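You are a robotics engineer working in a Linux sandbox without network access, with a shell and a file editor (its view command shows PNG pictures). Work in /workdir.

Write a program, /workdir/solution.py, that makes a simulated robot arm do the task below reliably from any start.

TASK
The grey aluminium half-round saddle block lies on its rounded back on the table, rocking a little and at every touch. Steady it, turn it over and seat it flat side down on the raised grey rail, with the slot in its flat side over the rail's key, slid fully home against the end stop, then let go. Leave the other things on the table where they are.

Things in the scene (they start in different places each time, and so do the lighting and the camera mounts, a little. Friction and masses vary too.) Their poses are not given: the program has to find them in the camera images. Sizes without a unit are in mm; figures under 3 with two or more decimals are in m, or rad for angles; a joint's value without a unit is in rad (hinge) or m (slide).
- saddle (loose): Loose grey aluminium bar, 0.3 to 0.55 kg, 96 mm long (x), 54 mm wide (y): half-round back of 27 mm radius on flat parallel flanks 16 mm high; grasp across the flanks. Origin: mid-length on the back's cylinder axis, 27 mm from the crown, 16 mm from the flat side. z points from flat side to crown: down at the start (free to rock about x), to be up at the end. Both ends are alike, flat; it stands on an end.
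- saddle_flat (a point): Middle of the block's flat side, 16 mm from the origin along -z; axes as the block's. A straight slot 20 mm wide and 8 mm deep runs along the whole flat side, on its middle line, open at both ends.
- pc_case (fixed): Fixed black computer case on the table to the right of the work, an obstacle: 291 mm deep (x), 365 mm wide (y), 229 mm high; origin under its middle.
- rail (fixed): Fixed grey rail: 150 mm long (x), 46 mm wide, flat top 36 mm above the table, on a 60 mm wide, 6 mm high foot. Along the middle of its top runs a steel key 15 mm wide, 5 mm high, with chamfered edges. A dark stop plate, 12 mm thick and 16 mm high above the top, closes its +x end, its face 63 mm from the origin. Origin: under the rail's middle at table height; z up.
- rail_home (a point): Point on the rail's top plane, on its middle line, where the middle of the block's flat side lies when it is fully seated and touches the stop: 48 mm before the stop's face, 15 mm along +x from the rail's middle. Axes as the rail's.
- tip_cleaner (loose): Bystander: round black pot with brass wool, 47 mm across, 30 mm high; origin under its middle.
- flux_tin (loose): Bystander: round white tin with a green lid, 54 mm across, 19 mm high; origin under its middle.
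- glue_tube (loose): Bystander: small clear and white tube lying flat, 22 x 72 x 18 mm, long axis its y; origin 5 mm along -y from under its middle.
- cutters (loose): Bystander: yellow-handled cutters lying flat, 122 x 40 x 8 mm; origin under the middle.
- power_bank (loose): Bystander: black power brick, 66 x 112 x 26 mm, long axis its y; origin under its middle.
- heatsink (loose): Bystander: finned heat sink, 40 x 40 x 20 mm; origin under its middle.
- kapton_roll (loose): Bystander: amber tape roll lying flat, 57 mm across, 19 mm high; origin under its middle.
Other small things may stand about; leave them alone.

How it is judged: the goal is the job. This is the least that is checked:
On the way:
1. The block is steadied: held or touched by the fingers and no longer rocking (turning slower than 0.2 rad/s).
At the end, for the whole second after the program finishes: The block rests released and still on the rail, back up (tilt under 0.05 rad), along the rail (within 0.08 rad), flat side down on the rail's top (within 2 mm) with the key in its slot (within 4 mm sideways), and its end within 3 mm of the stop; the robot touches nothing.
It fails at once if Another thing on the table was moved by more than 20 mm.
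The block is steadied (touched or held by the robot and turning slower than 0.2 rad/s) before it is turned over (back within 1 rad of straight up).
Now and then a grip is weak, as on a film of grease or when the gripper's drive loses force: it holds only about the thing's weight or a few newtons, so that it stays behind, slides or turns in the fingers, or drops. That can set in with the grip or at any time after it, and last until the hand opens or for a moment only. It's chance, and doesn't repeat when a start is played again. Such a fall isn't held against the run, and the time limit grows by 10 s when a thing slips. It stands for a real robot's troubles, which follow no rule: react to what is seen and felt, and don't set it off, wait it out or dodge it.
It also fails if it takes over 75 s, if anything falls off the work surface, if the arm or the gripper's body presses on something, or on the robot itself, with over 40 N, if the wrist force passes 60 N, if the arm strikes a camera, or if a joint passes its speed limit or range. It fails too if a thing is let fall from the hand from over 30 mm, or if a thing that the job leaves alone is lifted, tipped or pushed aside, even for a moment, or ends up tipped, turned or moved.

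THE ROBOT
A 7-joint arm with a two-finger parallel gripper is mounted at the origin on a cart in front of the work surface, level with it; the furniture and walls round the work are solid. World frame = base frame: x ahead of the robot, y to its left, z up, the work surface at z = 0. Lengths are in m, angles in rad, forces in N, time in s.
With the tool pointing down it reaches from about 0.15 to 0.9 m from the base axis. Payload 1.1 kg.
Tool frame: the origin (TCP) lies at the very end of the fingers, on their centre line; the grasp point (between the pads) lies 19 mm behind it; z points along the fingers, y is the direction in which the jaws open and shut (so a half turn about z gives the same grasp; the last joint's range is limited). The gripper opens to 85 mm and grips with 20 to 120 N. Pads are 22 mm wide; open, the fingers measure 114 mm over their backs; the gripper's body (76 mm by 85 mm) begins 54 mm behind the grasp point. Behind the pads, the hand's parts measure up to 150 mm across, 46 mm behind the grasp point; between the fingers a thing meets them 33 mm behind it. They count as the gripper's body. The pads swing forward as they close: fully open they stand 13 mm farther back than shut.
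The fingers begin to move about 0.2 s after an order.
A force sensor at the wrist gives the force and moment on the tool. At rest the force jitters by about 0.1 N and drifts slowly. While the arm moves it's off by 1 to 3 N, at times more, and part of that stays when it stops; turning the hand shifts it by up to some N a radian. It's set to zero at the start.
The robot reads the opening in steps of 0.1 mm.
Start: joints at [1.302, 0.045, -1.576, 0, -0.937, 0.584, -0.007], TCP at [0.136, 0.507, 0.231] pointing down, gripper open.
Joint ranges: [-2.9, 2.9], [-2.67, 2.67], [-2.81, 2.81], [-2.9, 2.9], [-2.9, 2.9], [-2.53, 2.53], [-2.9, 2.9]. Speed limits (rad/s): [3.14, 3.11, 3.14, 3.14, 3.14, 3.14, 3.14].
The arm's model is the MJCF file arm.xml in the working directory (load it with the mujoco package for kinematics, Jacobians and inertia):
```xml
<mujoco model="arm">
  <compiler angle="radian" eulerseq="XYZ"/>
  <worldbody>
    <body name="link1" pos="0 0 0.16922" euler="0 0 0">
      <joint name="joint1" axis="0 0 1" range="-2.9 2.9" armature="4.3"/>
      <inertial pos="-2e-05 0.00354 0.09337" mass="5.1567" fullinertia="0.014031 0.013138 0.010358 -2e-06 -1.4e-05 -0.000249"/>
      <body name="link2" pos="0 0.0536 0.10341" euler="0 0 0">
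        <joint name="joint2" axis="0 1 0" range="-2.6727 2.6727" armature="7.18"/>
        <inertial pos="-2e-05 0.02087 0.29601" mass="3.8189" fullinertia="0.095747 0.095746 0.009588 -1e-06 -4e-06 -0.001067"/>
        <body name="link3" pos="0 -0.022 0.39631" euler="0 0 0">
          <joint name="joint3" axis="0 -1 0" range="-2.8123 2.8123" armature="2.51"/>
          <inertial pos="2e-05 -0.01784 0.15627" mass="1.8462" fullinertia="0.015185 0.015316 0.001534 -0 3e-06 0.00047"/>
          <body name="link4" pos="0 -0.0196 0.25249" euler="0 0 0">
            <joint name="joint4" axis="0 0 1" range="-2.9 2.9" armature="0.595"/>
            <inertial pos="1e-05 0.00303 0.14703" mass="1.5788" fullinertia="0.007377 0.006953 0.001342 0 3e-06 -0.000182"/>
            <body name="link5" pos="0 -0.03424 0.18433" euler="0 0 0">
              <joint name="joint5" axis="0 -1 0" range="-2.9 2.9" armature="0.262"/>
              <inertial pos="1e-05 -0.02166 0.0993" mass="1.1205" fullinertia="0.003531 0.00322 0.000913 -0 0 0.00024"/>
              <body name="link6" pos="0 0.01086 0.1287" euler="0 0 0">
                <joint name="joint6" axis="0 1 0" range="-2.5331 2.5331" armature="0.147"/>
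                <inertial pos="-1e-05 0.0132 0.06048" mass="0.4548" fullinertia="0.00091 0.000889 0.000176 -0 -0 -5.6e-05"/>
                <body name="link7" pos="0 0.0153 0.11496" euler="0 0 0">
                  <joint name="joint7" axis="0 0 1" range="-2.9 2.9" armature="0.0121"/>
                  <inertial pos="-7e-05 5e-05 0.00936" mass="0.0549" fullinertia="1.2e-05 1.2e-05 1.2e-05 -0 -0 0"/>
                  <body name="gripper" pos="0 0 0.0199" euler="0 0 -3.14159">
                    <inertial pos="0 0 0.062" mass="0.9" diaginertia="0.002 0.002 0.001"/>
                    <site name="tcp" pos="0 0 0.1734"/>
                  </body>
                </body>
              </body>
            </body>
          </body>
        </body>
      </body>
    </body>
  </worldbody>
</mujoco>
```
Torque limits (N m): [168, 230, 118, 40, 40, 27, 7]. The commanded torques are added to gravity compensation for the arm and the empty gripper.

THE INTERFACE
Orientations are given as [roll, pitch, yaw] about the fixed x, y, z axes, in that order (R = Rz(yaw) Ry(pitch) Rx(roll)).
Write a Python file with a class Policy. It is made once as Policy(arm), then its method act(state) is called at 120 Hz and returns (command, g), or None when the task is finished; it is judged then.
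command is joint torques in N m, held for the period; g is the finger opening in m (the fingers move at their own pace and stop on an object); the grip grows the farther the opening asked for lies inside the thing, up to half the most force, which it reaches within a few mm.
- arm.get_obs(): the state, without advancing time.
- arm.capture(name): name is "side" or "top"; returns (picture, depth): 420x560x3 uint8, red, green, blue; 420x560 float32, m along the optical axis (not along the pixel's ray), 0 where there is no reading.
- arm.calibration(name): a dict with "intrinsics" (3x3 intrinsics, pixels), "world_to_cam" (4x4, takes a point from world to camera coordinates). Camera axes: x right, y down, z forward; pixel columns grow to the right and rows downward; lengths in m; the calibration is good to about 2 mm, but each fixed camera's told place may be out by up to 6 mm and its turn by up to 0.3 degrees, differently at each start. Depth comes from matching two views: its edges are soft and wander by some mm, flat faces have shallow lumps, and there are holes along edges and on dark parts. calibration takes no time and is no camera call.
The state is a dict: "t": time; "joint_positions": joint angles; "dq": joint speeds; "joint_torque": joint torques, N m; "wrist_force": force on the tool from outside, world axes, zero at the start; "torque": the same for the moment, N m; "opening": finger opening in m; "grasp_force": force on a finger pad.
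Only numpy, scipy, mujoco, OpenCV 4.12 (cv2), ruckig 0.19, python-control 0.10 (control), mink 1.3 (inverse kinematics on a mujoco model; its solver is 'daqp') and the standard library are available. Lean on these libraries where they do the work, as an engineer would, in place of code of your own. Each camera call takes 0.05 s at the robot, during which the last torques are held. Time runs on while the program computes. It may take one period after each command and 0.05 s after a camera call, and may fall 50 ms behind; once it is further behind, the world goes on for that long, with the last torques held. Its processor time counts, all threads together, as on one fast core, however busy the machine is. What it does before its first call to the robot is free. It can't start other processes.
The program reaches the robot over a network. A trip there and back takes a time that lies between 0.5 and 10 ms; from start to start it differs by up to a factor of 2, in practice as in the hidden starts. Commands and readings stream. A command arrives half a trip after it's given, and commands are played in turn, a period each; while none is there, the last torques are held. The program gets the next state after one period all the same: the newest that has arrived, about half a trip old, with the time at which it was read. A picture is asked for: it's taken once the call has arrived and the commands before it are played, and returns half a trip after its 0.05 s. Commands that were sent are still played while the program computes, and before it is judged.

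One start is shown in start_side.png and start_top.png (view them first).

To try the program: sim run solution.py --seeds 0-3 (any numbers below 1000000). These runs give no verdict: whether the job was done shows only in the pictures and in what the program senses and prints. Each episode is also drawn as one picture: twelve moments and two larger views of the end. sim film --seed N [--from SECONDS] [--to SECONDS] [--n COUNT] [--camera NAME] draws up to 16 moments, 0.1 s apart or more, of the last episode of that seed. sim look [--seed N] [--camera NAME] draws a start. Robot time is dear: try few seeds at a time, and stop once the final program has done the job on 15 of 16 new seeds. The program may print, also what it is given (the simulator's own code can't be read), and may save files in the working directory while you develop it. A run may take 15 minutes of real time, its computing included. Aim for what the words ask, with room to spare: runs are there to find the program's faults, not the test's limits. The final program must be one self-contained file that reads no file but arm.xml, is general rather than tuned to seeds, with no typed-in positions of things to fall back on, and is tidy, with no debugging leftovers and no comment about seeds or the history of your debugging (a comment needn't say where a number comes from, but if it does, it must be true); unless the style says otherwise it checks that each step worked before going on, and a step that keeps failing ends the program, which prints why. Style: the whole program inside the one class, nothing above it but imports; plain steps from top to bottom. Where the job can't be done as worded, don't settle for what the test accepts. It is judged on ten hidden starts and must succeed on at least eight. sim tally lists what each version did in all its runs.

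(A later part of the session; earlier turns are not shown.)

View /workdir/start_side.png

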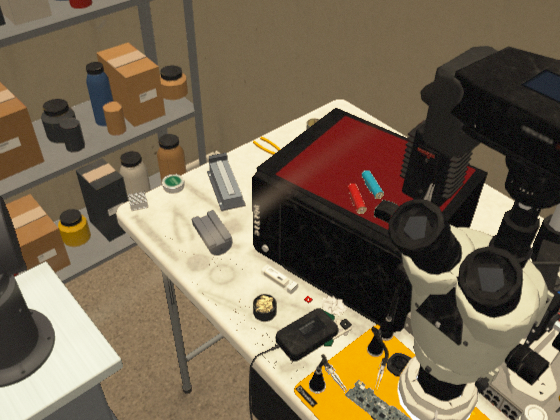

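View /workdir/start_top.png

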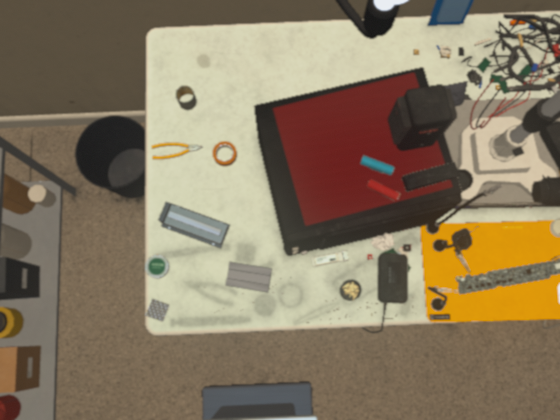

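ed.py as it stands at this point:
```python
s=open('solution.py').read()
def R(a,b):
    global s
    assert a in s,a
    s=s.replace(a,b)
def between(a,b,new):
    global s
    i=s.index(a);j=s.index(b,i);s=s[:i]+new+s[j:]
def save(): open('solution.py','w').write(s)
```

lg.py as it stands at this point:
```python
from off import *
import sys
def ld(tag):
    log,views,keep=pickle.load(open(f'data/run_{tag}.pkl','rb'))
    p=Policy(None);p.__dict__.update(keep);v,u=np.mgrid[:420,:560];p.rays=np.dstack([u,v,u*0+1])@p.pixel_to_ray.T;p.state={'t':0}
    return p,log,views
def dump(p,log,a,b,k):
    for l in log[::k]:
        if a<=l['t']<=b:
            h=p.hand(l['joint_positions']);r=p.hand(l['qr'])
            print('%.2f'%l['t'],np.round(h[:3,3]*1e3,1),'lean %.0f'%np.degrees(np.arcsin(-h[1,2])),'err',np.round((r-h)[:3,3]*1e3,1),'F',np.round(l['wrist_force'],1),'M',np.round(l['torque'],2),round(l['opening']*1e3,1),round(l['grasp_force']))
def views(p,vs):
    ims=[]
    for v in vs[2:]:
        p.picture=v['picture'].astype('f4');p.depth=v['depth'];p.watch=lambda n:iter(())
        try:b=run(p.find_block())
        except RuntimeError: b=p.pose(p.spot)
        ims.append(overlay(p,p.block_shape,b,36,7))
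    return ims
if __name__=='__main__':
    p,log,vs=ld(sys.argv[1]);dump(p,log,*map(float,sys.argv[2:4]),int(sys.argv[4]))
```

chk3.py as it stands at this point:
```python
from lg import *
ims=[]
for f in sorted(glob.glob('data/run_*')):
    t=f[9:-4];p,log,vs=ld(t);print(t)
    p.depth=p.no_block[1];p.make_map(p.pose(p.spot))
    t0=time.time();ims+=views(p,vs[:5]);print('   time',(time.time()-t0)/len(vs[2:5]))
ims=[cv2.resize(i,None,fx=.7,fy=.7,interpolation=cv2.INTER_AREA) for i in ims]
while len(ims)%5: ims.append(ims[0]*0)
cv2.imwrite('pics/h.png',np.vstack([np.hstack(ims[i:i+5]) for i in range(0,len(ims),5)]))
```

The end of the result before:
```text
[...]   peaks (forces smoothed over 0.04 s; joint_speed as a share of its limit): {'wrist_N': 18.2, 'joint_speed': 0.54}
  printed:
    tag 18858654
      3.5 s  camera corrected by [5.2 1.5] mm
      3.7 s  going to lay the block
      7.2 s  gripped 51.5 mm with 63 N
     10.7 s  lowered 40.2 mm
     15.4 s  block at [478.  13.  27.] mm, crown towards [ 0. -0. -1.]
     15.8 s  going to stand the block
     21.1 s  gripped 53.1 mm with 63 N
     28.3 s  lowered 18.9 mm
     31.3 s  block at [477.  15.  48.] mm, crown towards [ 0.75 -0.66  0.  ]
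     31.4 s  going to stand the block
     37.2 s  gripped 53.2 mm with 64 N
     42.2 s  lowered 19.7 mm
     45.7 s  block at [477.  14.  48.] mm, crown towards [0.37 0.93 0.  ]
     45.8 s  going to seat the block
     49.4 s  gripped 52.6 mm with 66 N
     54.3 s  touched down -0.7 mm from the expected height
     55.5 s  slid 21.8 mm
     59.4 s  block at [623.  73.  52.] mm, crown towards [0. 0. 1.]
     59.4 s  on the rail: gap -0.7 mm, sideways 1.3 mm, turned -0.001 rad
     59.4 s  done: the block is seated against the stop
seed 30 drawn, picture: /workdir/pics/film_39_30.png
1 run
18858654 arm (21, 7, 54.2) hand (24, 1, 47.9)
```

```bash
cd /workdir; cat solution.py | sed -n 1,420p; awk 'length>115' solution.py
```

```text
import itertools

import cv2
import mink
import mujoco
import numpy as np
import ruckig
from scipy.interpolate import CubicSpline
from scipy.linalg import block_diag
from scipy.spatial.transform import Rotation


class Policy:
    """Turns the saddle block over in two quarter turns and seats it on the rail.

    The hand cannot get low enough to turn the block over in one grip, so it stands the
    block on an end and takes it again from the crown side. Each round starts with a look
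    at how the block really lies, which also deals with slips and drops.

    Poses are 4x4 matrices. A hand pose has its origin at the grasp point and the tool's
    axes. Steps that take time are generators that yield once per control period.
    """

    DT = 1 / 120
    ROUNDS = 6

    HALF_LENGTH, RADIUS, FLANK = 0.048, 0.027, 0.016      # the block
    RAIL_TOP, RAIL_HOME = 0.036, 0.015
    GRASP_TO_TIP = 0.019
    OPEN, NARROW = 0.085, 0.066                           # openings to come down with
    LOOSE, LIGHT, FIRM = 0.059, 0.0533, 0.0485            # openings to ask for round the block

    TURN_HEIGHT = 0.068       # block's origin while it is turned: its corners clear the table
    RAIL_HEIGHT = 0.088       # block's origin on its way over the rail
    TRAVEL_HEIGHT = 0.150     # grasp point of the empty hand: clears the standing block
    STOP_GAP = 0.020          # the block is put on the rail this far before the stop
    TOUCH, BUMP = 7.0, 18.0   # N: a contact that is sought, and one that is not
    WEAK = 30.0               # N on a pad: about half of a sound grip

    TORQUE_LIMIT = np.array([168, 230, 118, 40, 40, 27, 7])
    JOINT_FRICTION = np.array([3.2, 7.5, 4.2, 1.1, 1.1, 0.85, 0.2])
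    # Narrower than the joints' ranges, so that the arm cannot fold into itself.
    JOINT_RANGE = np.array([[-1.3, 1.7], [-0.8, 1.5], [-2.5, -0.4], [-2.2, 2.2],
                            [-1.7, 1.7], [-1.7, 1.7], [-2.8, 2.8]])
    # Link and centre of 50 mm spheres round the forearm and the two long wrist motors.
    ARM_SPHERES = np.array([[3, 0, -0.02, 0.15], [4, 0, 0, 0], [4, 0, 0, 0.09], [4, 0, -0.05, 0.184],
                            [4, 0, 0, 0.18], [4, 0, 0.05, 0.18], [5, 0, -0.025, 0.06],
                            [5, 0, -0.075, 0.125], [5, 0, -0.03, 0.125], [5, 0, 0.015, 0.129]])

    MAP_CORNER, MAP_CELL, MAP_SHAPE = np.array([-0.2, -0.6]), 0.003, (400, 460)
    MAP_LEVELS = np.array([0.007, 0.015, 0.023, 0.031, 0.044, 0.056, 0.08, 0.12, 0.18,
                           0.24, 0.32, 2.0])

    def __init__(self, arm):
        self.arm = arm
        self.model = mujoco.MjModel.from_xml_path("arm.xml")
        self.model.jnt_range[:] = self.JOINT_RANGE
        self.data = mujoco.MjData(self.model)
        self.config = mink.Configuration(self.model)
        self.tool_task = mink.FrameTask("tcp", "site", 1.0, 0.3)
        self.wrist_task = mink.PostureTask(self.model, [0, 0, 0, 0, 1e-3, 1e-3, 0])
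        self.limits = [mink.ConfigurationLimit(self.model)]

        self.block_shape, self.rail_shape, self.tips_shape = self.shapes()
        self.q, self.dq, self.ddq = None, np.zeros(7), np.zeros(7)    # the servo's target
        self.error_sum = np.zeros(7)
        self.force = np.zeros(3)
        self.jaws = self.OPEN
        self.gripping = False
        self.steps = self.job()

    def act(self, state):
        self.state = state
        self.force += 0.4 * (state["wrist_force"] - self.force)
        if self.q is None:
            self.q = np.array(state["joint_positions"])
            self.wrist_task.set_target(self.q)
        try:
            next(self.steps)
        except StopIteration:
            return None
        except RuntimeError as reason:
            self.say(f"giving up: {reason}")
            return None
        return self.servo(), self.jaws

    def say(self, text):
        print(f"{self.state['t']:5.1f} s  {text}")

    # ---------------------------------------------------------------- the job

    def job(self):
        block = yield from self.survey()
        block = yield from self.calibrate(block)
        for _ in range(self.ROUNDS):
            plan = yield from self.plan(block)
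            if plan:
                yield from self.handle(plan)
            else:
                yield from self.drag_clear(block)
            yield from self.withdraw()
            block = yield from self.find_block()
            if self.is_seated(block):
                self.say("done: the block is seated against the stop")
                return
        raise RuntimeError(f"the block is not seated after {self.ROUNDS} rounds")

    def survey(self):
        """Finds the rail and the block, and maps everything else. Returns the block's pose."""
        camera = self.arm.calibration("top")
        to_world = np.linalg.inv(camera["world_to_cam"])
        self.eye = to_world[:3, 3].copy()
        self.pixel_to_ray = to_world[:3, :3] @ np.linalg.inv(camera["intrinsics"])
        v, u = np.mgrid[:420, :560]
        self.rays = np.dstack([u, v, np.ones_like(u)]) @ self.pixel_to_ray.T

        # Sixteen frames span about one swing, so their mean shows the block's rest pose.
        yield from self.watch(16)
        points = self.points()
        table = (abs(points[..., 2]) < 0.015) & (np.hypot(points[..., 0], points[..., 1]) < 0.8)
        self.eye[2] -= np.median(points[table, 2])

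        rail_mask, rail_centre, rail_yaw = self.find_bar(0.150, 0.046, "rail")
        block_mask, block_centre, block_yaw = self.find_bar(0.096, 0.054, "block")
        no_rail = self.view_without(rail_mask)
        rails = [self.fit(self.rail_shape, self.pose([*rail_centre, 0], "z", rail_yaw + turn),
                          no_rail, 0.10, [0, 1, 5]) for turn in (0, np.pi)]
        rail = min(rails, key=lambda found: found[1])[0]
        self.rail, _ = self.fit(self.rail_shape, rail, no_rail, 0.10, [0, 1, 5], colour=True)
        yield
        self.no_block = self.view_without(block_mask)
        block = self.pose([*block_centre, self.RADIUS], "xz", [np.pi, block_yaw])
        block, _ = self.fit(self.block_shape, block, self.no_block, 0.07, [0, 1, 5], colour=True)
        yield
        self.make_map(block)
        return block

    def calibrate(self, block):
        """Shows the shut fingertips to the camera to remove the error in its told place."""
        bearing = np.arctan2(self.spot[1], self.spot[0])
        hand = self.pose(self.spot, "z", bearing) @ self.pose([0, 0.07, 0.11], "zx", [np.pi / 2, np.pi - 1.1])
        self.aside = self.at_height(self.pose([0, 0, 0], "z", 0.3) @ hand, self.TRAVEL_HEIGHT)
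        no_hand = self.picture, self.depth
        self.jaws = 0.0
        yield from self.go_to(hand)
        yield from self.wait(0.15)
        yield from self.watch(3)
        self.jaws = self.OPEN

        tips = self.hand(self.state["joint_positions"])
        seen, _ = self.fit(self.tips_shape, tips, no_hand, 0.022, [0, 1])
        seen, _ = self.fit(self.tips_shape, seen, no_hand, 0.022, [0, 1], colour=True, search=6)
        shift = tips[:3, 3] - seen[:3, 3]
        self.say(f"camera corrected by {np.round(shift[:2] * 1000, 1)} mm")
        if np.linalg.norm(shift) > 0.02:
            raise RuntimeError("the fingertips are not where the camera should see them")
        self.eye += shift
        self.rail[:3, 3] += shift
        block[:3, 3] += shift
        self.make_map(block)
        return block

    def handle(self, plan):
        """One grip: picks the block up, seats it or puts it on the table, and lets go."""
        self.say(f"going to {plan['goal']} the block")
        went_well = (yield from self.pick(plan)) and (yield from self.carry(plan))
        if went_well and plan["goal"] == "seat":
            went_well = yield from self.lower_onto_rail(plan)
        if not went_well:
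            yield from self.take_back()
        elif plan["goal"] == "seat":
            yield from self.slide_home()
        else:
            yield from self.set_down()
        self.jaws, self.gripping = plan["opening"], False
        yield from self.wait_for_jaws()

    def pick(self, plan):
        """Brings the open fingers round the flanks and grips them, which stops the rocking."""
        self.jaws = plan["opening"]
        *way, grasp = plan["approach"]
        for hand in way:
            if not (yield from self.move(hand)):
                return False
        yield from self.wait_for_jaws()
        return (yield from self.move(grasp, speed=0.10, limit=12.0)) and (yield from self.squeeze())

    def squeeze(self):
        """Grips lightly, then firmly while rising a little: the pads swing forward as they close."""
        self.jaws = self.LIGHT
        yield from self.wait_for_jaws()
        self.jaws = self.FIRM
        yield from self.wait(0.1)
        yield from self.move(self.shifted(self.hand(), [0, 0, 0.001]), limit=30.0)
        yield from self.wait(0.25)
        width, force = self.state["opening"], self.state["grasp_force"]
        self.say(f"gripped {width * 1000:.1f} mm with {force:.0f} N")
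        self.gripping = abs(width - 2 * self.RADIUS) < 0.0035 and force > self.WEAK
        if not self.gripping:
            self.say("that is not a firm grip across the flanks")
        return self.gripping

    def carry(self, plan):
        """Lifts the block, turns it and brings it over its place."""
        for hand in plan["carry"]:
            if self.state["grasp_force"] < self.WEAK:
                self.say("the grip has gone weak")
                return False
            if not (yield from self.move(hand, speed=0.2, turn_speed=1.1)):
                return False
        return True

    def lower_onto_rail(self, plan):
        """Lowers the block until it touches; the height tells whether the key is in the slot."""
        for offset in (0, 0.0035, -0.0035, 0):
            target = self.shifted(plan["place"], offset * self.rail[:3, 1])
            if np.linalg.norm((target - self.hand())[:2, 3]) > 0.001:
                yield from self.move(self.shifted(self.hand(), [0, 0, 0.005]))
                yield from self.move(self.at_height(target, self.hand()[2, 3]))
            yield from self.feel(self.shifted(target, [0, 0, -0.005]), 0.03)
            too_high = self.hand()[2, 3] - target[2, 3]
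            self.say(f"touched down {too_high * 1000:+.1f} mm from the expected height")
            if self.slipped_out() or (offset == 0 and too_high > 0.012):
                return False
            if too_high < 0.0025:
                return True
            if offset == 0 and too_high > 0.007:      # more than the key can account for
                break

        # It is not the key that is in the way, so the block has shifted in the fingers.
        self.say("letting the block settle on the rail")
        self.jaws, self.gripping = self.LOOSE, False
        yield from self.wait(0.6)
        return (yield from self.move(plan["place"])) and (yield from self.squeeze())

    def slide_home(self):
        """Slides the block just clear of the rail's top until the stop bars the way."""
        along = self.rail[:3, 0]
        yield from self.move(self.shifted(self.hand(), [0, 0, 0.001]))
        start = self.hand()
        yield from self.feel(self.shifted(start, 2 * self.STOP_GAP * along), 0.025)
        self.say(f"slid {(self.hand() - start)[:3, 3] @ along * 1000:.1f} mm")
        yield from self.feel(self.shifted(self.hand(), [0, 0, -0.003]), 0.012)

    def take_back(self):
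        """After a mishap, puts the block down on the clear spot if it is still in the fingers."""
        was_lifted, self.gripping = self.gripping, False
        if not was_lifted or self.state["opening"] < self.FIRM + 0.001:
            return
        self.say("taking the block back to the table")
        raised = self.at_height(self.hand(), max(self.hand()[2, 3] + 0.015, self.RAIL_HEIGHT))
        over_spot = raised.copy()
        over_spot[:2, 3] = self.spot[:2]
        if np.linalg.norm(over_spot - raised) > 0.07 and self.route(self.q, [raised, over_spot]):
            if (yield from self.move(raised)):
                yield from self.move(over_spot, speed=0.2)
        yield from self.set_down()

    def set_down(self):
        """Lowers the hand until the block, however it is held, meets the table."""
        centres, radii = self.hand_spheres(self.hand(), self.OPEN)
        room = np.min(centres[:, 2] - radii) - 0.002
        start = self.hand()[2, 3]
        yield from self.feel(self.shifted(self.hand(), [0, 0, -room]), 0.03)
        self.say(f"lowered {(start - self.hand()[2, 3]) * 1000:.1f} mm")

    def drag_clear(self, block):
        """With no room for the fingers, hooks their shut tips on the block and drags it sideways."""
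        if abs(block[2, 0]) > 0.7:
            raise RuntimeError("the block stands where the fingers cannot get at its flanks")
        self.say("no room to grip the block: dragging it clear")
        across = np.cross([0, 0, 1], block[:3, 0])
        across *= np.sign(across @ (self.spot - block[:3, 3])) / np.linalg.norm(across)
        in_slot = block[2, 2] < -0.9                  # otherwise behind the round back
        hook = self.pose(block[:3, 3] - (0 if in_slot else 0.023) * across, "xz",
                         [np.pi, np.arctan2(across[1], across[0]) + np.pi / 2])
        self.jaws = 0.0
        yield from self.go_to(self.at_height(hook, self.TRAVEL_HEIGHT))
        above = self.at_height(self.hand(), block[2, 3] + 0.06)
        if not self.route(self.q, [above, self.shifted(above, 0.045 * across)], 0.0):
            raise RuntimeError("the block lies where the fingers cannot get at it")
        if (yield from self.move(above)):
            yield from self.feel(self.at_height(above, block[2, 3] + 0.02), 0.03)
            yield from self.move(self.shifted(self.hand(), 0.045 * across), speed=0.04)

    def withdraw(self):
        """Backs off the block and gets out of the camera's way."""
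        for hand in self.way_out(self.hand()):
            if not (yield from self.move(hand)):
                yield from self.go_to(self.at_height(self.hand(), self.TRAVEL_HEIGHT))
                break
        yield from self.go_to(self.aside)

    def is_seated(self, block):
        on_rail = np.linalg.inv(self.rail) @ block
        gap = self.RAIL_HOME - on_rail[0, 3]
        side, lift = on_rail[1, 3], on_rail[2, 3] - self.RAIL_TOP - self.FLANK
        if on_rail[2, 2] < 0.99 or abs(side) > 0.03:
            return False
        self.say(f"on the rail: gap {gap * 1000:.1f} mm, sideways {side * 1000:.1f} mm, "
                 f"turned {on_rail[1, 0]:.3f} rad")
        return abs(gap) < 0.0022 and abs(side) < 0.0035 and abs(lift) < 0.003 and abs(on_rail[1, 0]) < 0.06

    # ---------------------------------------------------------------- planning

    def plan(self, block):
        """Picks the grip and the place that take the block farthest towards the rail, if any."""
        for goal, places in (("seat", self.seat_places()), ("stand", self.stand_places),
                             ("lay", self.lay_places())):
            for opening in (self.OPEN, self.NARROW):
                for place, grip in itertools.product(places, self.grips(goal)):
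                    plan = yield from self.work_out(goal, block, grip, place, opening)
                    if plan:
                        return plan
        return None

    def work_out(self, goal, block, grip, place, opening):
        """The quickest free way to take the block to `place` with this grip, or None."""
        best = None
        for block_turn, place_turn, hand_turn in itertools.product((0, np.pi), repeat=3):
            start = block @ self.pose([0, 0, 0], "z", block_turn)
            end = place @ self.pose([0, 0, 0], "z", place_turn)
            held = grip @ self.pose([0, 0, 0], "z", hand_turn)
            if not all(self.hand_is_free(at @ held, opening) for at in (start, end)):
                continue
            approach = self.way_out(start @ held)[::-1] + [start @ held]
            for extra in (0, 0.025, 0.05):
                carry = [at @ held for at in self.carry_poses(start, end, extra)]
                if self.block_is_free([hand @ np.linalg.inv(held) for hand in carry]):
                    break
            else:
                continue
            leave = self.way_out(end @ held)
            cost = self.route(self.q, approach + carry + [end @ held] + leave, opening)
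            if cost and (best is None or cost < best["cost"]):
                best = dict(goal=goal, opening=opening, approach=approach, carry=carry,
                            place=end @ held, cost=cost)
            yield
        return best

    def grip(self, lean, x, z):
        """Hand pose in the block's frame, leaning from the crown's side towards the +x end."""
        return self.pose([x, 0, z], "y", np.pi + np.radians(lean))

    def grips(self, goal):
        """Grips across the flanks that keep the block out of the palm, the best first."""
        from_crown = [self.grip(15, 0, 0), self.grip(22, 0, 0), self.grip(0, 0, 0.004)]
        from_flat = [self.grip(120, 0.019, -0.006), self.grip(130, 0.017, -0.006),
                     self.grip(142, 0.012, -0.006)]
        from_end = [self.grip(90, 0.023, -0.006)]
        from_above = [self.grip(180, 0, -0.007), self.grip(180, 0, -0.024)]
        return {"seat": from_crown, "stand": from_flat + from_end + from_crown[:2],
                "lay": from_above + from_flat}[goal]

    def seat_places(self):
        return [self.rail @ self.pose([self.RAIL_HOME - self.STOP_GAP, 0, self.RAIL_TOP + self.FLANK])]

    def lay_places(self):
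        x, y = self.stand_places[0][:2, 2]
        return [self.pose([*self.spot[:2], self.RADIUS], "xz", [np.pi, np.arctan2(y, x)])]

    def choose_stand_places(self, spots, room):
        """Upright poses with room to put the block down from one side and take it from the other."""
        bearing = np.arctan2(self.spot[1], self.spot[0])
        grips = self.grips("stand")[0], self.grips("seat")[0]
        scored = []
        for spot, spot_room in zip(spots, room):
            for turn in (-0.4, -0.2, 0, 0.2, 0.4):
                # The crown faces along the table's side, where the arm reaches it best.
                place = self.pose([*spot, self.HALF_LENGTH], "yz", [-np.pi / 2, bearing - np.pi / 2 + turn])
                clear = min(np.min(self.clearance(*self.hand_spheres(place @ grip, self.OPEN)))
                            for grip in grips)
                scored.append((spot_room + 2 * min(clear, 0.03) - 0.01 * abs(turn), place))
        scored.sort(key=lambda item: -item[0])
        return [place for _, place in scored[:8:3]]

    def carry_poses(self, start, end, extra):
        """Block poses from lifted to above the place. It is turned low over the clear spot."""
        def height(pose):
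            return extra + (self.RAIL_HEIGHT if pose[2, 3] > 0.05 else self.TURN_HEIGHT)

        poses = [self.at_height(start, max(height(start), start[2, 3] + 0.015)),
                 self.at_height(end, height(end))]
        if start[2, :3] @ end[2, :3] < 0.7 and np.linalg.norm(end[:2, 3] - self.spot[:2]) > 0.06:
            turned = poses[1].copy()
            turned[:2, 3] = start[:2, 3]
            poses.insert(1, turned)
        return poses

    def way_out(self, hand):
        """Back along the fingers until they are off the block, then up."""
        back = hand @ self.pose([0, 0, -0.065])
        if back[2, 3] > self.TRAVEL_HEIGHT - 0.02:
            return [back]
        return [back, self.at_height(back, self.TRAVEL_HEIGHT)]

    def route(self, q, hands, opening=OPEN):
        """Joint travel through these hand poses; None if they are out of reach or blocked."""
        travel = 1e-6
        for hand in hands:
            path = self.joint_path(q, hand)
            if path is None or not all(self.arm_is_free(step, opening) for step in path[1:]):
                return None
            travel += np.abs(np.diff(path, axis=0)).max(axis=1).sum()
            q = path[-1]
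        return travel

    def hand_spheres(self, hand, opening):
        """Spheres (centres, radii) round the fingers, the hand and the last link."""
        spheres = [(0, 0, z, r) for z, r in ((-0.085, 0.04), (-0.115, 0.043), (-0.15, 0.043),
                                             (-0.19, 0.035), (-0.23, 0.035), (-0.289, 0.06))]
        for side in (-1, 1):
            y = opening / 2
            spheres += [(x, side * (y + 0.006), z, 0.006) for x in (-0.006, 0.006) for z in (0.009, -0.008)]
            spheres += [(0, side * (y + 0.010), -0.035, 0.018)]
            spheres += [(0, side * 0.055, z, 0.02) for z in (-0.06, -0.085)]
        spheres = np.array(spheres)
        return spheres[:, :3] @ hand[:3, :3].T + hand[:3, 3], spheres[:, 3]

    def hand_is_free(self, hand, opening):
```

```bash
cd /workdir; python - <<'E'
from ed import *
R('''                self.say("the grip has gone weak")
                return False
''','''                self.say("the grip has gone weak")
                return False
            if plan["goal"] == "seat" and hand is plan["carry"][-1] and self.hangs_low():
                self.say("the block has stayed behind or hangs low in the fingers")
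                return False
''')
R('''    def fit_block(self''','''    def hangs_low(self):
        """Whether the side camera sees something under the raised hand, where nothing should be."""
        camera = self.arm.calibration("side")
        depth = self.arm.capture("side")[1]
        v, u = np.nonzero(depth)
        seen = np.linalg.inv(camera["intrinsics"]) @ np.array([u, v, np.ones_like(u)]) * depth[v, u]
        points = (seen.T - camera["world_to_cam"][:3, 3]) @ camera["world_to_cam"][:3, :3]
        below = points[np.linalg.norm(points[:, :2] - self.hand()[:2, 3], axis=1) < 0.05]
        below = below[self.clearance(below * [1, 1, 0], 0) > 0.02]
        return np.sum((below[:, 2] > 0.018) & (below[:, 2] < 0.04)) > 80

    def fit_block(self''')
R("        return np.sum((below[:, 2] > 0.018)","        print('   below', np.sum((below[:, 2] > 0.018) & (below[:, 2] < 0.04)))\n        return np.sum((below[:, 2] > 0.018)")
R('''        yield from self.feel(self.shifted(start, 2 * self.STOP_GAP * along), 0.025)
        self.say(f"slid {(self.hand() - start)[:3, 3] @ along * 1000:.1f} mm")
''','''        barred = yield from self.feel(self.shifted(start, 2 * self.STOP_GAP * along), 0.025)
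        travel = (self.hand() - start)[:3, 3] @ along
        self.say(f"slid {travel * 1000:.1f} mm {'until it was stopped' if barred else 'and felt no stop'}")
''')
R('''        start = self.hand()[2, 3]
        yield from self.feel(self.shifted(self.hand(), [0, 0, -room]), 0.03)
        self.say(f"lowered {(start - self.hand()[2, 3]) * 1000:.1f} mm")
''','''        start = self.hand()
        barred = yield from self.feel(self.shifted(start, [0, 0, -room]), 0.03)
        travel = (start - self.hand())[2, 3]
        self.say(f"lowered {travel * 1000:.1f} mm {'until it was stopped' if barred else 'and felt no table'}")
''')
R('''"""Creeps towards a pose until the way is barred."""''','''"""Creeps towards a pose until the way is barred. False if it never is."""''')
R("        yield from self.follow(hand, speed, 0.5, self.BUMP, direction / np.linalg.norm(direction))","        return not (yield from self.follow(hand, speed, 0.5, self.BUMP, direction / np.linalg.norm(direction)))")
R("# The crown faces along the table's side, where the arm reaches it best.","# The crown faces the robot's left: the arm can lean the hand either way from there.")
R("It is turned low over the clear spot.","It is turned low, before it goes to the rail.")
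R("The quickest free way to take","The shortest free way to take")
R('''    def is_seated(self, block):
''','''    def is_seated(self, block):
        """Whether the block lies crown up on the rail's top, over the key and against the stop."""
''')
R('''    def plan(self, block):
        """Picks the grip and the place that take the block farthest towards the rail, if any."""
''','''    def plan(self, block):
        """Picks the grip and the place that take the block farthest towards the rail, if any.

        The goals: seat it on the rail, stand it on an end, or lay it on its back with room round it.
        """
''')
save()
E
cat > grease.sh <<'E'
#!/bin/bash
cat solution.py devtail.py > inj_$1.py
cat >> inj_$1.py <<F

_Log=Policy
class Policy(_Log):
    t_inj=None; over=False
    def carry(s,plan):
        if s.t_inj is None and plan['goal']=='$2': s.t_inj=s.state['t']+$3-.2; s.say('(grease at %.2f)'%(s.t_inj+.2))
        return (yield from super().carry(plan))
    def act(s,st):
        on=s.t_inj and st['t']>s.t_inj and not s.over
        if on: st=dict(st,grasp_force=65.)
        r=super().act(st)
        if on and s.jaws>.058: s.over=True
        if r is not None and on and not s.over: return r[0],$4
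        return r
F
sim run inj_$1.py --seeds $5-$5
E
chmod +x grease.sh; ./grease.sh A seat 0.0 0.05395 32; ./grease.sh B seat 0.9 0.05395 33
```

```text
seed 32: ran (38.13 s, 1.48 s of it while the program computed)
  peaks (forces smoothed over 0.04 s; joint_speed as a share of its limit): {'wrist_N': 8.46, 'joint_speed': 0.53}
  printed:
    tag 19095158
      4.2 s  camera corrected by [ -0.6 -12.5] mm
      4.4 s  going to stand the block
      7.6 s  gripped 53.3 mm with 65 N
     10.8 s  lowered 19.9 mm until it was stopped
     14.4 s  block at [447.  16.  48.] mm, crown towards [0.1  0.99 0.  ]
     14.6 s  going to seat the block
     17.9 s  gripped 52.6 mm with 66 N
     17.9 s  (grease at 17.91)
       below 247
     20.2 s  the block has stayed behind or hangs low in the fingers
     20.2 s  taking the block back to the table
     20.4 s  lowered 0.2 mm until it was stopped
     23.3 s  block at [443. -14.  48.] mm, crown towards [0.11 0.99 0.  ]
     23.4 s  going to seat the block
     26.9 s  gripped 52.6 mm with 66 N
       below 33
     31.7 s  touched down -0.3 mm from the expected height
     32.9 s  slid 21.8 mm until it was stopped
     36.6 s  block at [589.  97.  52.] mm, crown towards [0. 0. 1.]
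     36.6 s  on the rail: gap -0.0 mm, sideways 0.1 mm, turned 0.001 rad
     36.6 s  done: the block is seated against the stop
seed 32 drawn, picture: /workdir/pics/film_40_32.png
1 run
seed 33: ran (37.91 s, 1.02 s of it while the program computed)
  peaks (forces smoothed over 0.04 s; joint_speed as a share of its limit): {'wrist_N': 7.58, 'joint_speed': 0.54}
  printed:
    tag 19260780
      3.6 s  camera corrected by [ 1.8 -0.5] mm
      3.8 s  going to stand the block
      7.1 s  gripped 53.4 mm with 65 N
     10.3 s  lowered 20.5 mm until it was stopped
     13.9 s  block at [447.  16.  48.] mm, crown towards [0.06 1.   0.  ]
     14.0 s  going to seat the block
     17.5 s  gripped 52.6 mm with 66 N
     17.5 s  (grease at 18.41)
       below 254
     19.8 s  the block has stayed behind or hangs low in the fingers
     19.8 s  taking the block back to the table
     20.0 s  lowered 0.2 mm until it was stopped
     23.0 s  block at [438. -23.  48.] mm, crown towards [0.16 0.99 0.  ]
     23.1 s  going to seat the block
     26.7 s  gripped 52.6 mm with 66 N
       below 16
     31.6 s  touched down +1.3 mm from the expected height
     32.7 s  slid 17.9 mm until it was stopped
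     36.4 s  block at [603.  97.  52.] mm, crown towards [0. 0. 1.]
     36.4 s  on the rail: gap -0.2 mm, sideways 1.3 mm, turned -0.003 rad
     36.4 s  done: the block is seated against the stop
seed 33 drawn, picture: /workdir/pics/film_41_33.png
1 run
```

```bash
cd /workdir; sed -i "/print('   below'/d; s/< 0.04)) > 80/< 0.04)) > 120/; s/np.linalg.norm(shift) > 0.02:/np.linalg.norm(shift) > 0.025:/; s/tips, no_hand, 0.022, \[0, 1\])/tips, no_hand, 0.028, [0, 1], search=12)/" solution.py
cat > cal.py <<'E'
from lg import *
E=[];t0=time.time()
for f in sorted(glob.glob('data/run_*'))[1:]:
    p,log,vs=ld(f[9:-4]);v=vs[1];p.picture=v['picture'].astype('f4');p.depth=v['depth'];e=p.eye.copy()
    nh=vs[0]['picture'].astype('f4'),vs[0]['depth'];tips=p.hand(v['q'])
    for d in ([14,14],[-14,14],[14,-14],[-14,-14],[0,0]):
        p.eye=e+np.r_[d,0]*1e-3
        a,_=p.fit(p.tips_shape,tips,nh,.028,[0,1],search=12);b,r=p.fit(p.tips_shape,a,nh,.022,[0,1],colour=True,search=6)
        E.append((tips-b)[:2,3]*1e3+d)
E=np.array(E);print(len(E),E.mean(0),abs(E).max(0),(time.time()-t0)/len(E))
E
python cal.py; grep -n "print" solution.py; python -m pyflakes solution.py 2>/dev/null; sim run solution.py --seeds 1000-1007 | grep -v drawn
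```

```text
130 [0.0861 0.1577] [0.4115 0.6654] 0.5433088486011212
88:        print(f"{self.state['t']:5.1f} s  {text}")
seed 1000: ran (28.82 s, 0.84 s of it while the program computed)
  peaks (forces smoothed over 0.04 s; joint_speed as a share of its limit): {'wrist_N': 8.42, 'joint_speed': 0.54}
  printed:
      3.7 s  camera corrected by [-3.5 -3.3] mm
      3.9 s  going to stand the block
      7.1 s  gripped 53.2 mm with 66 N
     10.3 s  lowered 20.5 mm until it was stopped
     13.9 s  block at [463.  21.  48.] mm, crown towards [0.32 0.95 0.  ]
     14.1 s  going to seat the block
     17.6 s  gripped 52.6 mm with 63 N
     22.5 s  touched down +0.1 mm from the expected height
     23.7 s  slid 20.4 mm until it was stopped
     27.4 s  block at [609.  85.  52.] mm, crown towards [0. 0. 1.]
     27.4 s  on the rail: gap -0.4 mm, sideways 0.2 mm, turned -0.005 rad
     27.4 s  done: the block is seated against the stop
seed 1001: ran (29.09 s, 0.92 s of it while the program computed)
  peaks (forces smoothed over 0.04 s; joint_speed as a share of its limit): {'wrist_N': 8.29, 'joint_speed': 0.54}
  printed:
      3.7 s  camera corrected by [-0.4  5.8] mm
      3.9 s  going to stand the block
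      7.3 s  gripped 53.8 mm with 64 N
     10.7 s  lowered 20.9 mm until it was stopped
     14.3 s  block at [447.  31.  48.] mm, crown towards [0.08 1.   0.  ]
     14.4 s  going to seat the block
     17.8 s  gripped 52.6 mm with 66 N
     22.7 s  touched down -0.6 mm from the expected height
     23.9 s  slid 22.3 mm until it was stopped
     27.7 s  block at [605.  63.  52.] mm, crown towards [0. 0. 1.]
     27.7 s  on the rail: gap -0.4 mm, sideways 1.3 mm, turned -0.002 rad
     27.7 s  done: the block is seated against the stop
seed 1002: ran (29.12 s, 0.98 s of it while the program computed)
  peaks (forces smoothed over 0.04 s; joint_speed as a share of its limit): {'wrist_N': 9.46, 'joint_speed': 0.54}
  printed:
      3.9 s  camera corrected by [-0.  4.] mm
      4.1 s  going to stand the block
      7.3 s  gripped 53.3 mm with 65 N
     10.6 s  lowered 21.0 mm until it was stopped
     14.1 s  block at [463.  -1.  48.] mm, crown towards [0.44 0.9  0.  ]
     14.3 s  going to seat the block
     17.9 s  gripped 52.6 mm with 66 N
     22.7 s  touched down -0.9 mm from the expected height
     24.0 s  slid 22.5 mm until it was stopped
     27.7 s  block at [601.  84.  52.] mm, crown towards [0. 0. 1.]
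     27.7 s  on the rail: gap -0.9 mm, sideways 0.2 mm, turned -0.004 rad
     27.7 s  done: the block is seated against the stop
seed 1003: ran (28.38 s, 0.8 s of it while the program computed)
  peaks (forces smoothed over 0.04 s; joint_speed as a share of its limit): {'wrist_N': 9.47, 'joint_speed': 0.53}
  printed:
      3.7 s  camera corrected by [-0.2 -6.8] mm
      3.9 s  going to stand the block
      6.9 s  gripped 53.6 mm with 63 N
     10.2 s  lowered 20.7 mm until it was stopped
     13.7 s  block at [445.  15.  48.] mm, crown towards [0.04 1.   0.  ]
     13.9 s  going to seat the block
     17.3 s  gripped 52.6 mm with 66 N
     22.1 s  touched down -0.6 mm from the expected height
     23.3 s  slid 21.8 mm until it was stopped
     27.0 s  block at [584.  82.  52.] mm, crown towards [0. 0. 1.]
     27.0 s  on the rail: gap -0.6 mm, sideways 0.4 mm, turned 0.002 rad
     27.0 s  done: the block is seated against the stop
seed 1004: ran (28.88 s, 0.71 s of it while the program computed)
  peaks (forces smoothed over 0.04 s; joint_speed as a share of its limit): {'wrist_N': 8.6, 'joint_speed': 0.54}
  printed:
      3.6 s  camera corrected by [1.4 5. ] mm
      3.8 s  going to stand the block
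      7.1 s  gripped 53.4 mm with 65 N
     10.4 s  lowered 20.7 mm until it was stopped
     14.0 s  block at [447.  30.  48.] mm, crown towards [-0.03  1.    0.  ]
     14.2 s  going to seat the block
     17.5 s  gripped 52.9 mm with 66 N
     22.4 s  touched down +0.4 mm from the expected height
     23.7 s  slid 22.3 mm until it was stopped
     27.4 s  block at [614.  89.  52.] mm, crown towards [0. 0. 1.]
     27.4 s  on the rail: gap -0.6 mm, sideways 0.8 mm, turned 0.003 rad
     27.4 s  done: the block is seated against the stop
seed 1005: ran (28.81 s, 0.75 s of it while the program computed)
  peaks (forces smoothed over 0.04 s; joint_speed as a share of its limit): {'wrist_N': 7.7, 'joint_speed': 0.54}
  printed:
      3.6 s  camera corrected by [4.2 5. ] mm
      3.9 s  going to stand the block
      7.2 s  gripped 53.6 mm with 63 N
     10.5 s  lowered 21.1 mm until it was stopped
     14.1 s  block at [446.  15.  48.] mm, crown towards [0.08 1.   0.  ]
     14.2 s  going to seat the block
     17.6 s  gripped 52.6 mm with 66 N
     22.5 s  touched down -0.7 mm from the expected height
     23.7 s  slid 21.9 mm until it was stopped
     27.4 s  block at [606. 112.  52.] mm, crown towards [0. 0. 1.]
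     27.4 s  on the rail: gap 0.0 mm, sideways 0.2 mm, turned -0.002 rad
     27.4 s  done: the block is seated against the stop
seed 1006: ran (28.88 s, 0.83 s of it while the program computed)
  peaks (forces smoothed over 0.04 s; joint_speed as a share of its limit): {'wrist_N': 7.85, 'joint_speed': 0.54}
  printed:
      3.6 s  camera corrected by [-0.1 -3.3] mm
      3.8 s  going to stand the block
      7.2 s  gripped 53.6 mm with 64 N
     10.4 s  lowered 20.8 mm until it was stopped
     14.1 s  block at [447.   0.  48.] mm, crown towards [0.19 0.98 0.  ]
     14.2 s  going to seat the block
     17.7 s  gripped 52.6 mm with 66 N
     22.5 s  touched down -0.6 mm from the expected height
     23.7 s  slid 20.8 mm until it was stopped
     27.5 s  block at [595.  71.  52.] mm, crown towards [0. 0. 1.]
     27.5 s  on the rail: gap 0.4 mm, sideways 0.6 mm, turned 0.005 rad
     27.5 s  done: the block is seated against the stop
seed 1007: ran (28.84 s, 0.86 s of it while the program computed)
  peaks (forces smoothed over 0.04 s; joint_speed as a share of its limit): {'wrist_N': 9.03, 'joint_speed': 0.54}
  printed:
      3.7 s  camera corrected by [3.5 0.2] mm
      3.9 s  going to stand the block
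      7.2 s  gripped 53.6 mm with 64 N
     10.6 s  lowered 20.9 mm until it was stopped
     14.1 s  block at [446.  15.  48.] mm, crown towards [0.12 0.99 0.  ]
     14.3 s  going to seat the block
     17.6 s  gripped 52.6 mm with 66 N
     22.4 s  touched down -0.6 mm from the expected height
     23.7 s  slid 21.8 mm until it was stopped
     27.4 s  block at [586. 112.  52.] mm, crown towards [0. 0. 1.]
     27.4 s  on the rail: gap -0.1 mm, sideways 0.4 mm, turned 0.003 rad
     27.4 s  done: the block is seated against the stop
8 run
```

```bash
cd /workdir; sim run solution.py --seeds 1008-1015 > f2.txt; grep -vE "drawn|going to|camera corr|printed|block at" f2.txt; sim tally | tail -8
python - <<'E'
import cv2,glob,numpy as np
ims=[]
for s in range(1000,1016):
    f=sorted(glob.glob(f'pics/film_*_{s}.png'))[-1];im=cv2.imread(f)
    a=im[675+170:675+340,150:340];b=im[675+130:675+300,600+130:600+320]
    t=cv2.resize(np.hstack([a,b]),None,fx=1.3,fy=1.3,interpolation=cv2.INTER_CUBIC);cv2.putText(t,str(s),(3,15),0,.5,(0,255,255));ims.append(t)
cv2.imwrite('pics/ends.png',np.vstack([np.hstack(ims[i:i+4]) for i in range(0,16,4)]))
E
```

View /workdir/pics/ends.png

```text
seed 1008: ran (28.74 s, 0.86 s of it while the program computed)
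  peaks (forces smoothed over 0.04 s; joint_speed as a share of its limit): {'wrist_N': 8.41, 'joint_speed': 0.54}
      7.1 s  gripped 53.3 mm with 65 N
     10.3 s  lowered 21.6 mm until it was stopped
     17.5 s  gripped 52.6 mm with 66 N
     22.3 s  touched down -1.6 mm from the expected height
     23.6 s  slid 22.6 mm until it was stopped
     27.3 s  on the rail: gap -0.6 mm, sideways 0.5 mm, turned 0.001 rad
     27.3 s  done: the block is seated against the stop
seed 1009: ran (29.11 s, 1.05 s of it while the program computed)
  peaks (forces smoothed over 0.04 s; joint_speed as a share of its limit): {'wrist_N': 9.1, 'joint_speed': 0.54}
      7.3 s  gripped 53.3 mm with 65 N
     10.6 s  lowered 20.9 mm until it was stopped
     17.8 s  gripped 52.6 mm with 66 N
     22.8 s  touched down -0.6 mm from the expected height
     24.0 s  slid 22.2 mm until it was stopped
     27.7 s  on the rail: gap -0.5 mm, sideways 1.0 mm, turned 0.004 rad
     27.7 s  done: the block is seated against the stop
seed 1010: ran (28.59 s, 0.91 s of it while the program computed)
  peaks (forces smoothed over 0.04 s; joint_speed as a share of its limit): {'wrist_N': 9.46, 'joint_speed': 0.53}
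      7.1 s  gripped 53.3 mm with 65 N
     10.3 s  lowered 19.9 mm until it was stopped
     17.4 s  gripped 52.6 mm with 66 N
     22.2 s  touched down -0.5 mm from the expected height
     23.5 s  slid 22.6 mm until it was stopped
     27.1 s  on the rail: gap -0.2 mm, sideways 1.5 mm, turned -0.001 rad
     27.1 s  done: the block is seated against the stop
seed 1011: ran (29.43 s, 1.03 s of it while the program computed)
  peaks (forces smoothed over 0.04 s; joint_speed as a share of its limit): {'wrist_N': 9.25, 'joint_speed': 0.54}
      7.2 s  gripped 53.6 mm with 64 N
     10.9 s  lowered 20.4 mm until it was stopped
     18.3 s  gripped 52.6 mm with 66 N
     23.1 s  touched down -0.8 mm from the expected height
     24.2 s  slid 18.1 mm until it was stopped
     28.0 s  on the rail: gap -0.1 mm, sideways 0.2 mm, turned 0.005 rad
     28.0 s  done: the block is seated against the stop
seed 1012: ran (29.07 s, 0.88 s of it while the program computed)
  peaks (forces smoothed over 0.04 s; joint_speed as a share of its limit): {'wrist_N': 8.17, 'joint_speed': 0.54}
      7.3 s  gripped 53.6 mm with 63 N
     10.7 s  lowered 21.4 mm until it was stopped
     17.8 s  gripped 52.6 mm with 66 N
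     22.7 s  touched down -1.1 mm from the expected height
     24.0 s  slid 23.4 mm until it was stopped
     27.7 s  on the rail: gap -0.7 mm, sideways 0.7 mm, turned -0.002 rad
     27.7 s  done: the block is seated against the stop
seed 1013: ran (28.74 s, 0.87 s of it while the program computed)
  peaks (forces smoothed over 0.04 s; joint_speed as a share of its limit): {'wrist_N': 8.08, 'joint_speed': 0.54}
      7.1 s  gripped 53.9 mm with 64 N
     10.3 s  lowered 19.9 mm until it was stopped
     17.5 s  gripped 52.6 mm with 66 N
     22.4 s  touched down +0.2 mm from the expected height
     23.6 s  slid 22.4 mm until it was stopped
     27.3 s  on the rail: gap -0.3 mm, sideways -0.2 mm, turned -0.002 rad
     27.3 s  done: the block is seated against the stop
seed 1014: ran (28.97 s, 1.07 s of it while the program computed)
  peaks (forces smoothed over 0.04 s; joint_speed as a share of its limit): {'wrist_N': 8.76, 'joint_speed': 0.54}
      7.2 s  gripped 53.2 mm with 64 N
     10.5 s  lowered 21.2 mm until it was stopped
     17.7 s  gripped 52.6 mm with 66 N
     22.6 s  touched down -0.4 mm from the expected height
     23.8 s  slid 21.6 mm until it was stopped
     27.6 s  on the rail: gap -0.4 mm, sideways 0.8 mm, turned 0.002 rad
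     27.6 s  done: the block is seated against the stop
seed 1015: ran (28.62 s, 0.97 s of it while the program computed)
  peaks (forces smoothed over 0.04 s; joint_speed as a share of its limit): {'wrist_N': 7.46, 'joint_speed': 0.53}
      7.1 s  gripped 53.4 mm with 64 N
     10.4 s  lowered 20.8 mm until it was stopped
     17.5 s  gripped 52.6 mm with 65 N
     22.3 s  touched down -0.4 mm from the expected height
     23.4 s  slid 19.5 mm until it was stopped
     27.2 s  on the rail: gap 0.0 mm, sideways 0.7 mm, turned 0.001 rad
     27.2 s  done: the block is seated against the stop
8 run
version 16, inj_C.py: 1 runs, on seeds 27; peak wrist force 10 N, highest fall 23 mm, largest shift of a thing to be left alone 0 mm
version 17, inj_D.py: 1 runs, on seeds 28; peak wrist force 16 N, highest fall 51 mm, largest shift of a thing to be left alone 0 mm
version 18, inj_R.py: 1 runs, on seeds 30; peak wrist force 20 N, highest fall 0 mm, largest shift of a thing to be left alone 0 mm
version 19, inj_A.py: 1 runs, on seeds 31; peak wrist force 8 N, highest fall 6 mm, largest shift of a thing to be left alone 0 mm
version 20, inj_R.py: 1 runs, on seeds 30; peak wrist force 18 N, highest fall 0 mm, largest shift of a thing to be left alone 0 mm
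version 21, inj_A.py: 1 runs, on seeds 32; peak wrist force 8 N, highest fall 0 mm, largest shift of a thing to be left alone 0 mm
version 22, inj_B.py: 1 runs, on seeds 33; peak wrist force 8 N, highest fall 0 mm, largest shift of a thing to be left alone 0 mm
version 23, solution.py as it stands: 16 runs, on seeds 1000-1015; peak wrist force 10 N, highest fall 0 mm, largest shift of a thing to be left alone 0 mm
```

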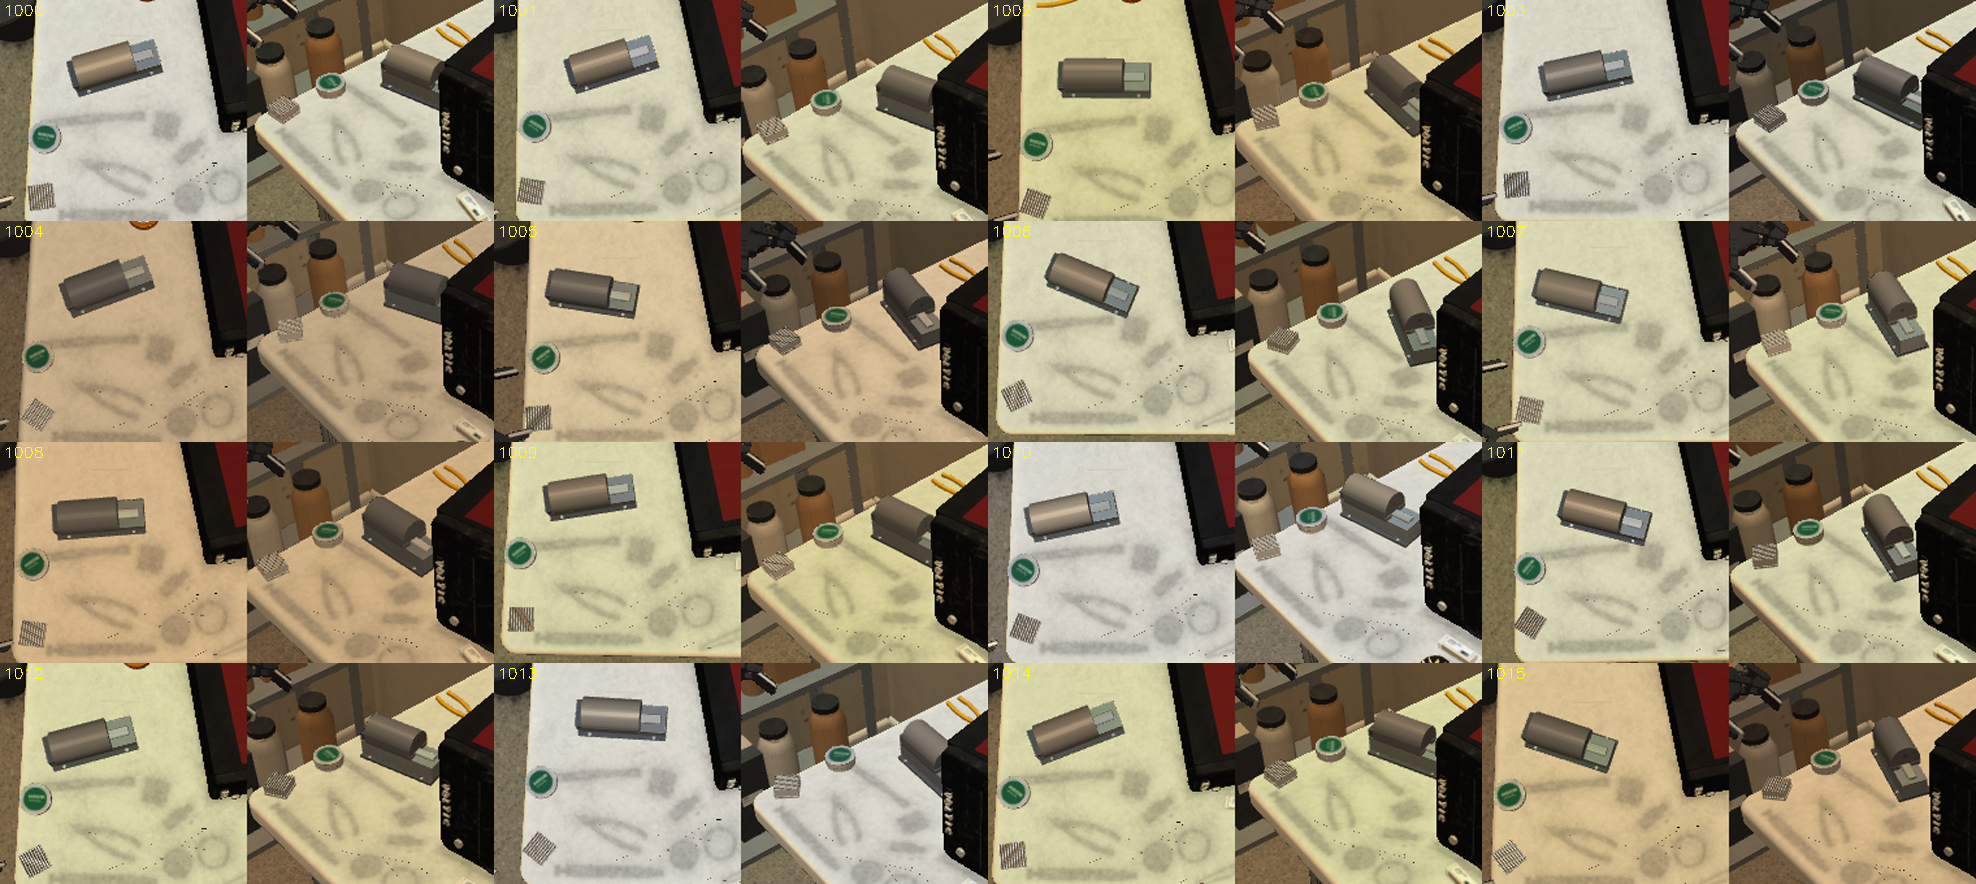

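```bash
cd /workdir; sim tally; mkdir -p dev; mv cap.py t1.py v?.py viz.py off.py dry*.py tips.py lg.py chk*.py prof.py st.py links.py clr.py why.py cal.py ed.py dev.py devtail.py inj* grease.sh tailR.txt f2.txt data dev/; rm -rf __pycache__; ls
```

```text
versions 1-11: 30 runs
version 12, inj_C.py: 1 runs, on seeds 26; peak wrist force 21 N, highest fall 2 mm, largest shift of a thing to be left alone 0 mm
version 13, inj_D.py: 1 runs, on seeds 22; peak wrist force 16 N, highest fall 17 mm, largest shift of a thing to be left alone 0 mm
version 14, inj_A.py: 1 runs, on seeds 25; peak wrist force 17 N, highest fall 53 mm, largest shift of a thing to be left alone 0 mm
version 15, inj_B.py: 1 runs, on seeds 26; peak wrist force 13 N, highest fall 0 mm, largest shift of a thing to be left alone 0 mm
version 16, inj_C.py: 1 runs, on seeds 27; peak wrist force 10 N, highest fall 23 mm, largest shift of a thing to be left alone 0 mm
version 17, inj_D.py: 1 runs, on seeds 28; peak wrist force 16 N, highest fall 51 mm, largest shift of a thing to be left alone 0 mm
version 18, inj_R.py: 1 runs, on seeds 30; peak wrist force 20 N, highest fall 0 mm, largest shift of a thing to be left alone 0 mm
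version 19, inj_A.py: 1 runs, on seeds 31; peak wrist force 8 N, highest fall 6 mm, largest shift of a thing to be left alone 0 mm
version 20, inj_R.py: 1 runs, on seeds 30; peak wrist force 18 N, highest fall 0 mm, largest shift of a thing to be left alone 0 mm
version 21, inj_A.py: 1 runs, on seeds 32; peak wrist force 8 N, highest fall 0 mm, largest shift of a thing to be left alone 0 mm
version 22, inj_B.py: 1 runs, on seeds 33; peak wrist force 8 N, highest fall 0 mm, largest shift of a thing to be left alone 0 mm
version 23, solution.py as it stands: 16 runs, on seeds 1000-1015; peak wrist force 10 N, highest fall 0 mm, largest shift of a thing to be left alone 0 mm
arm.xml
dev
pics
solution.py
start_side.png
start_top.png
```

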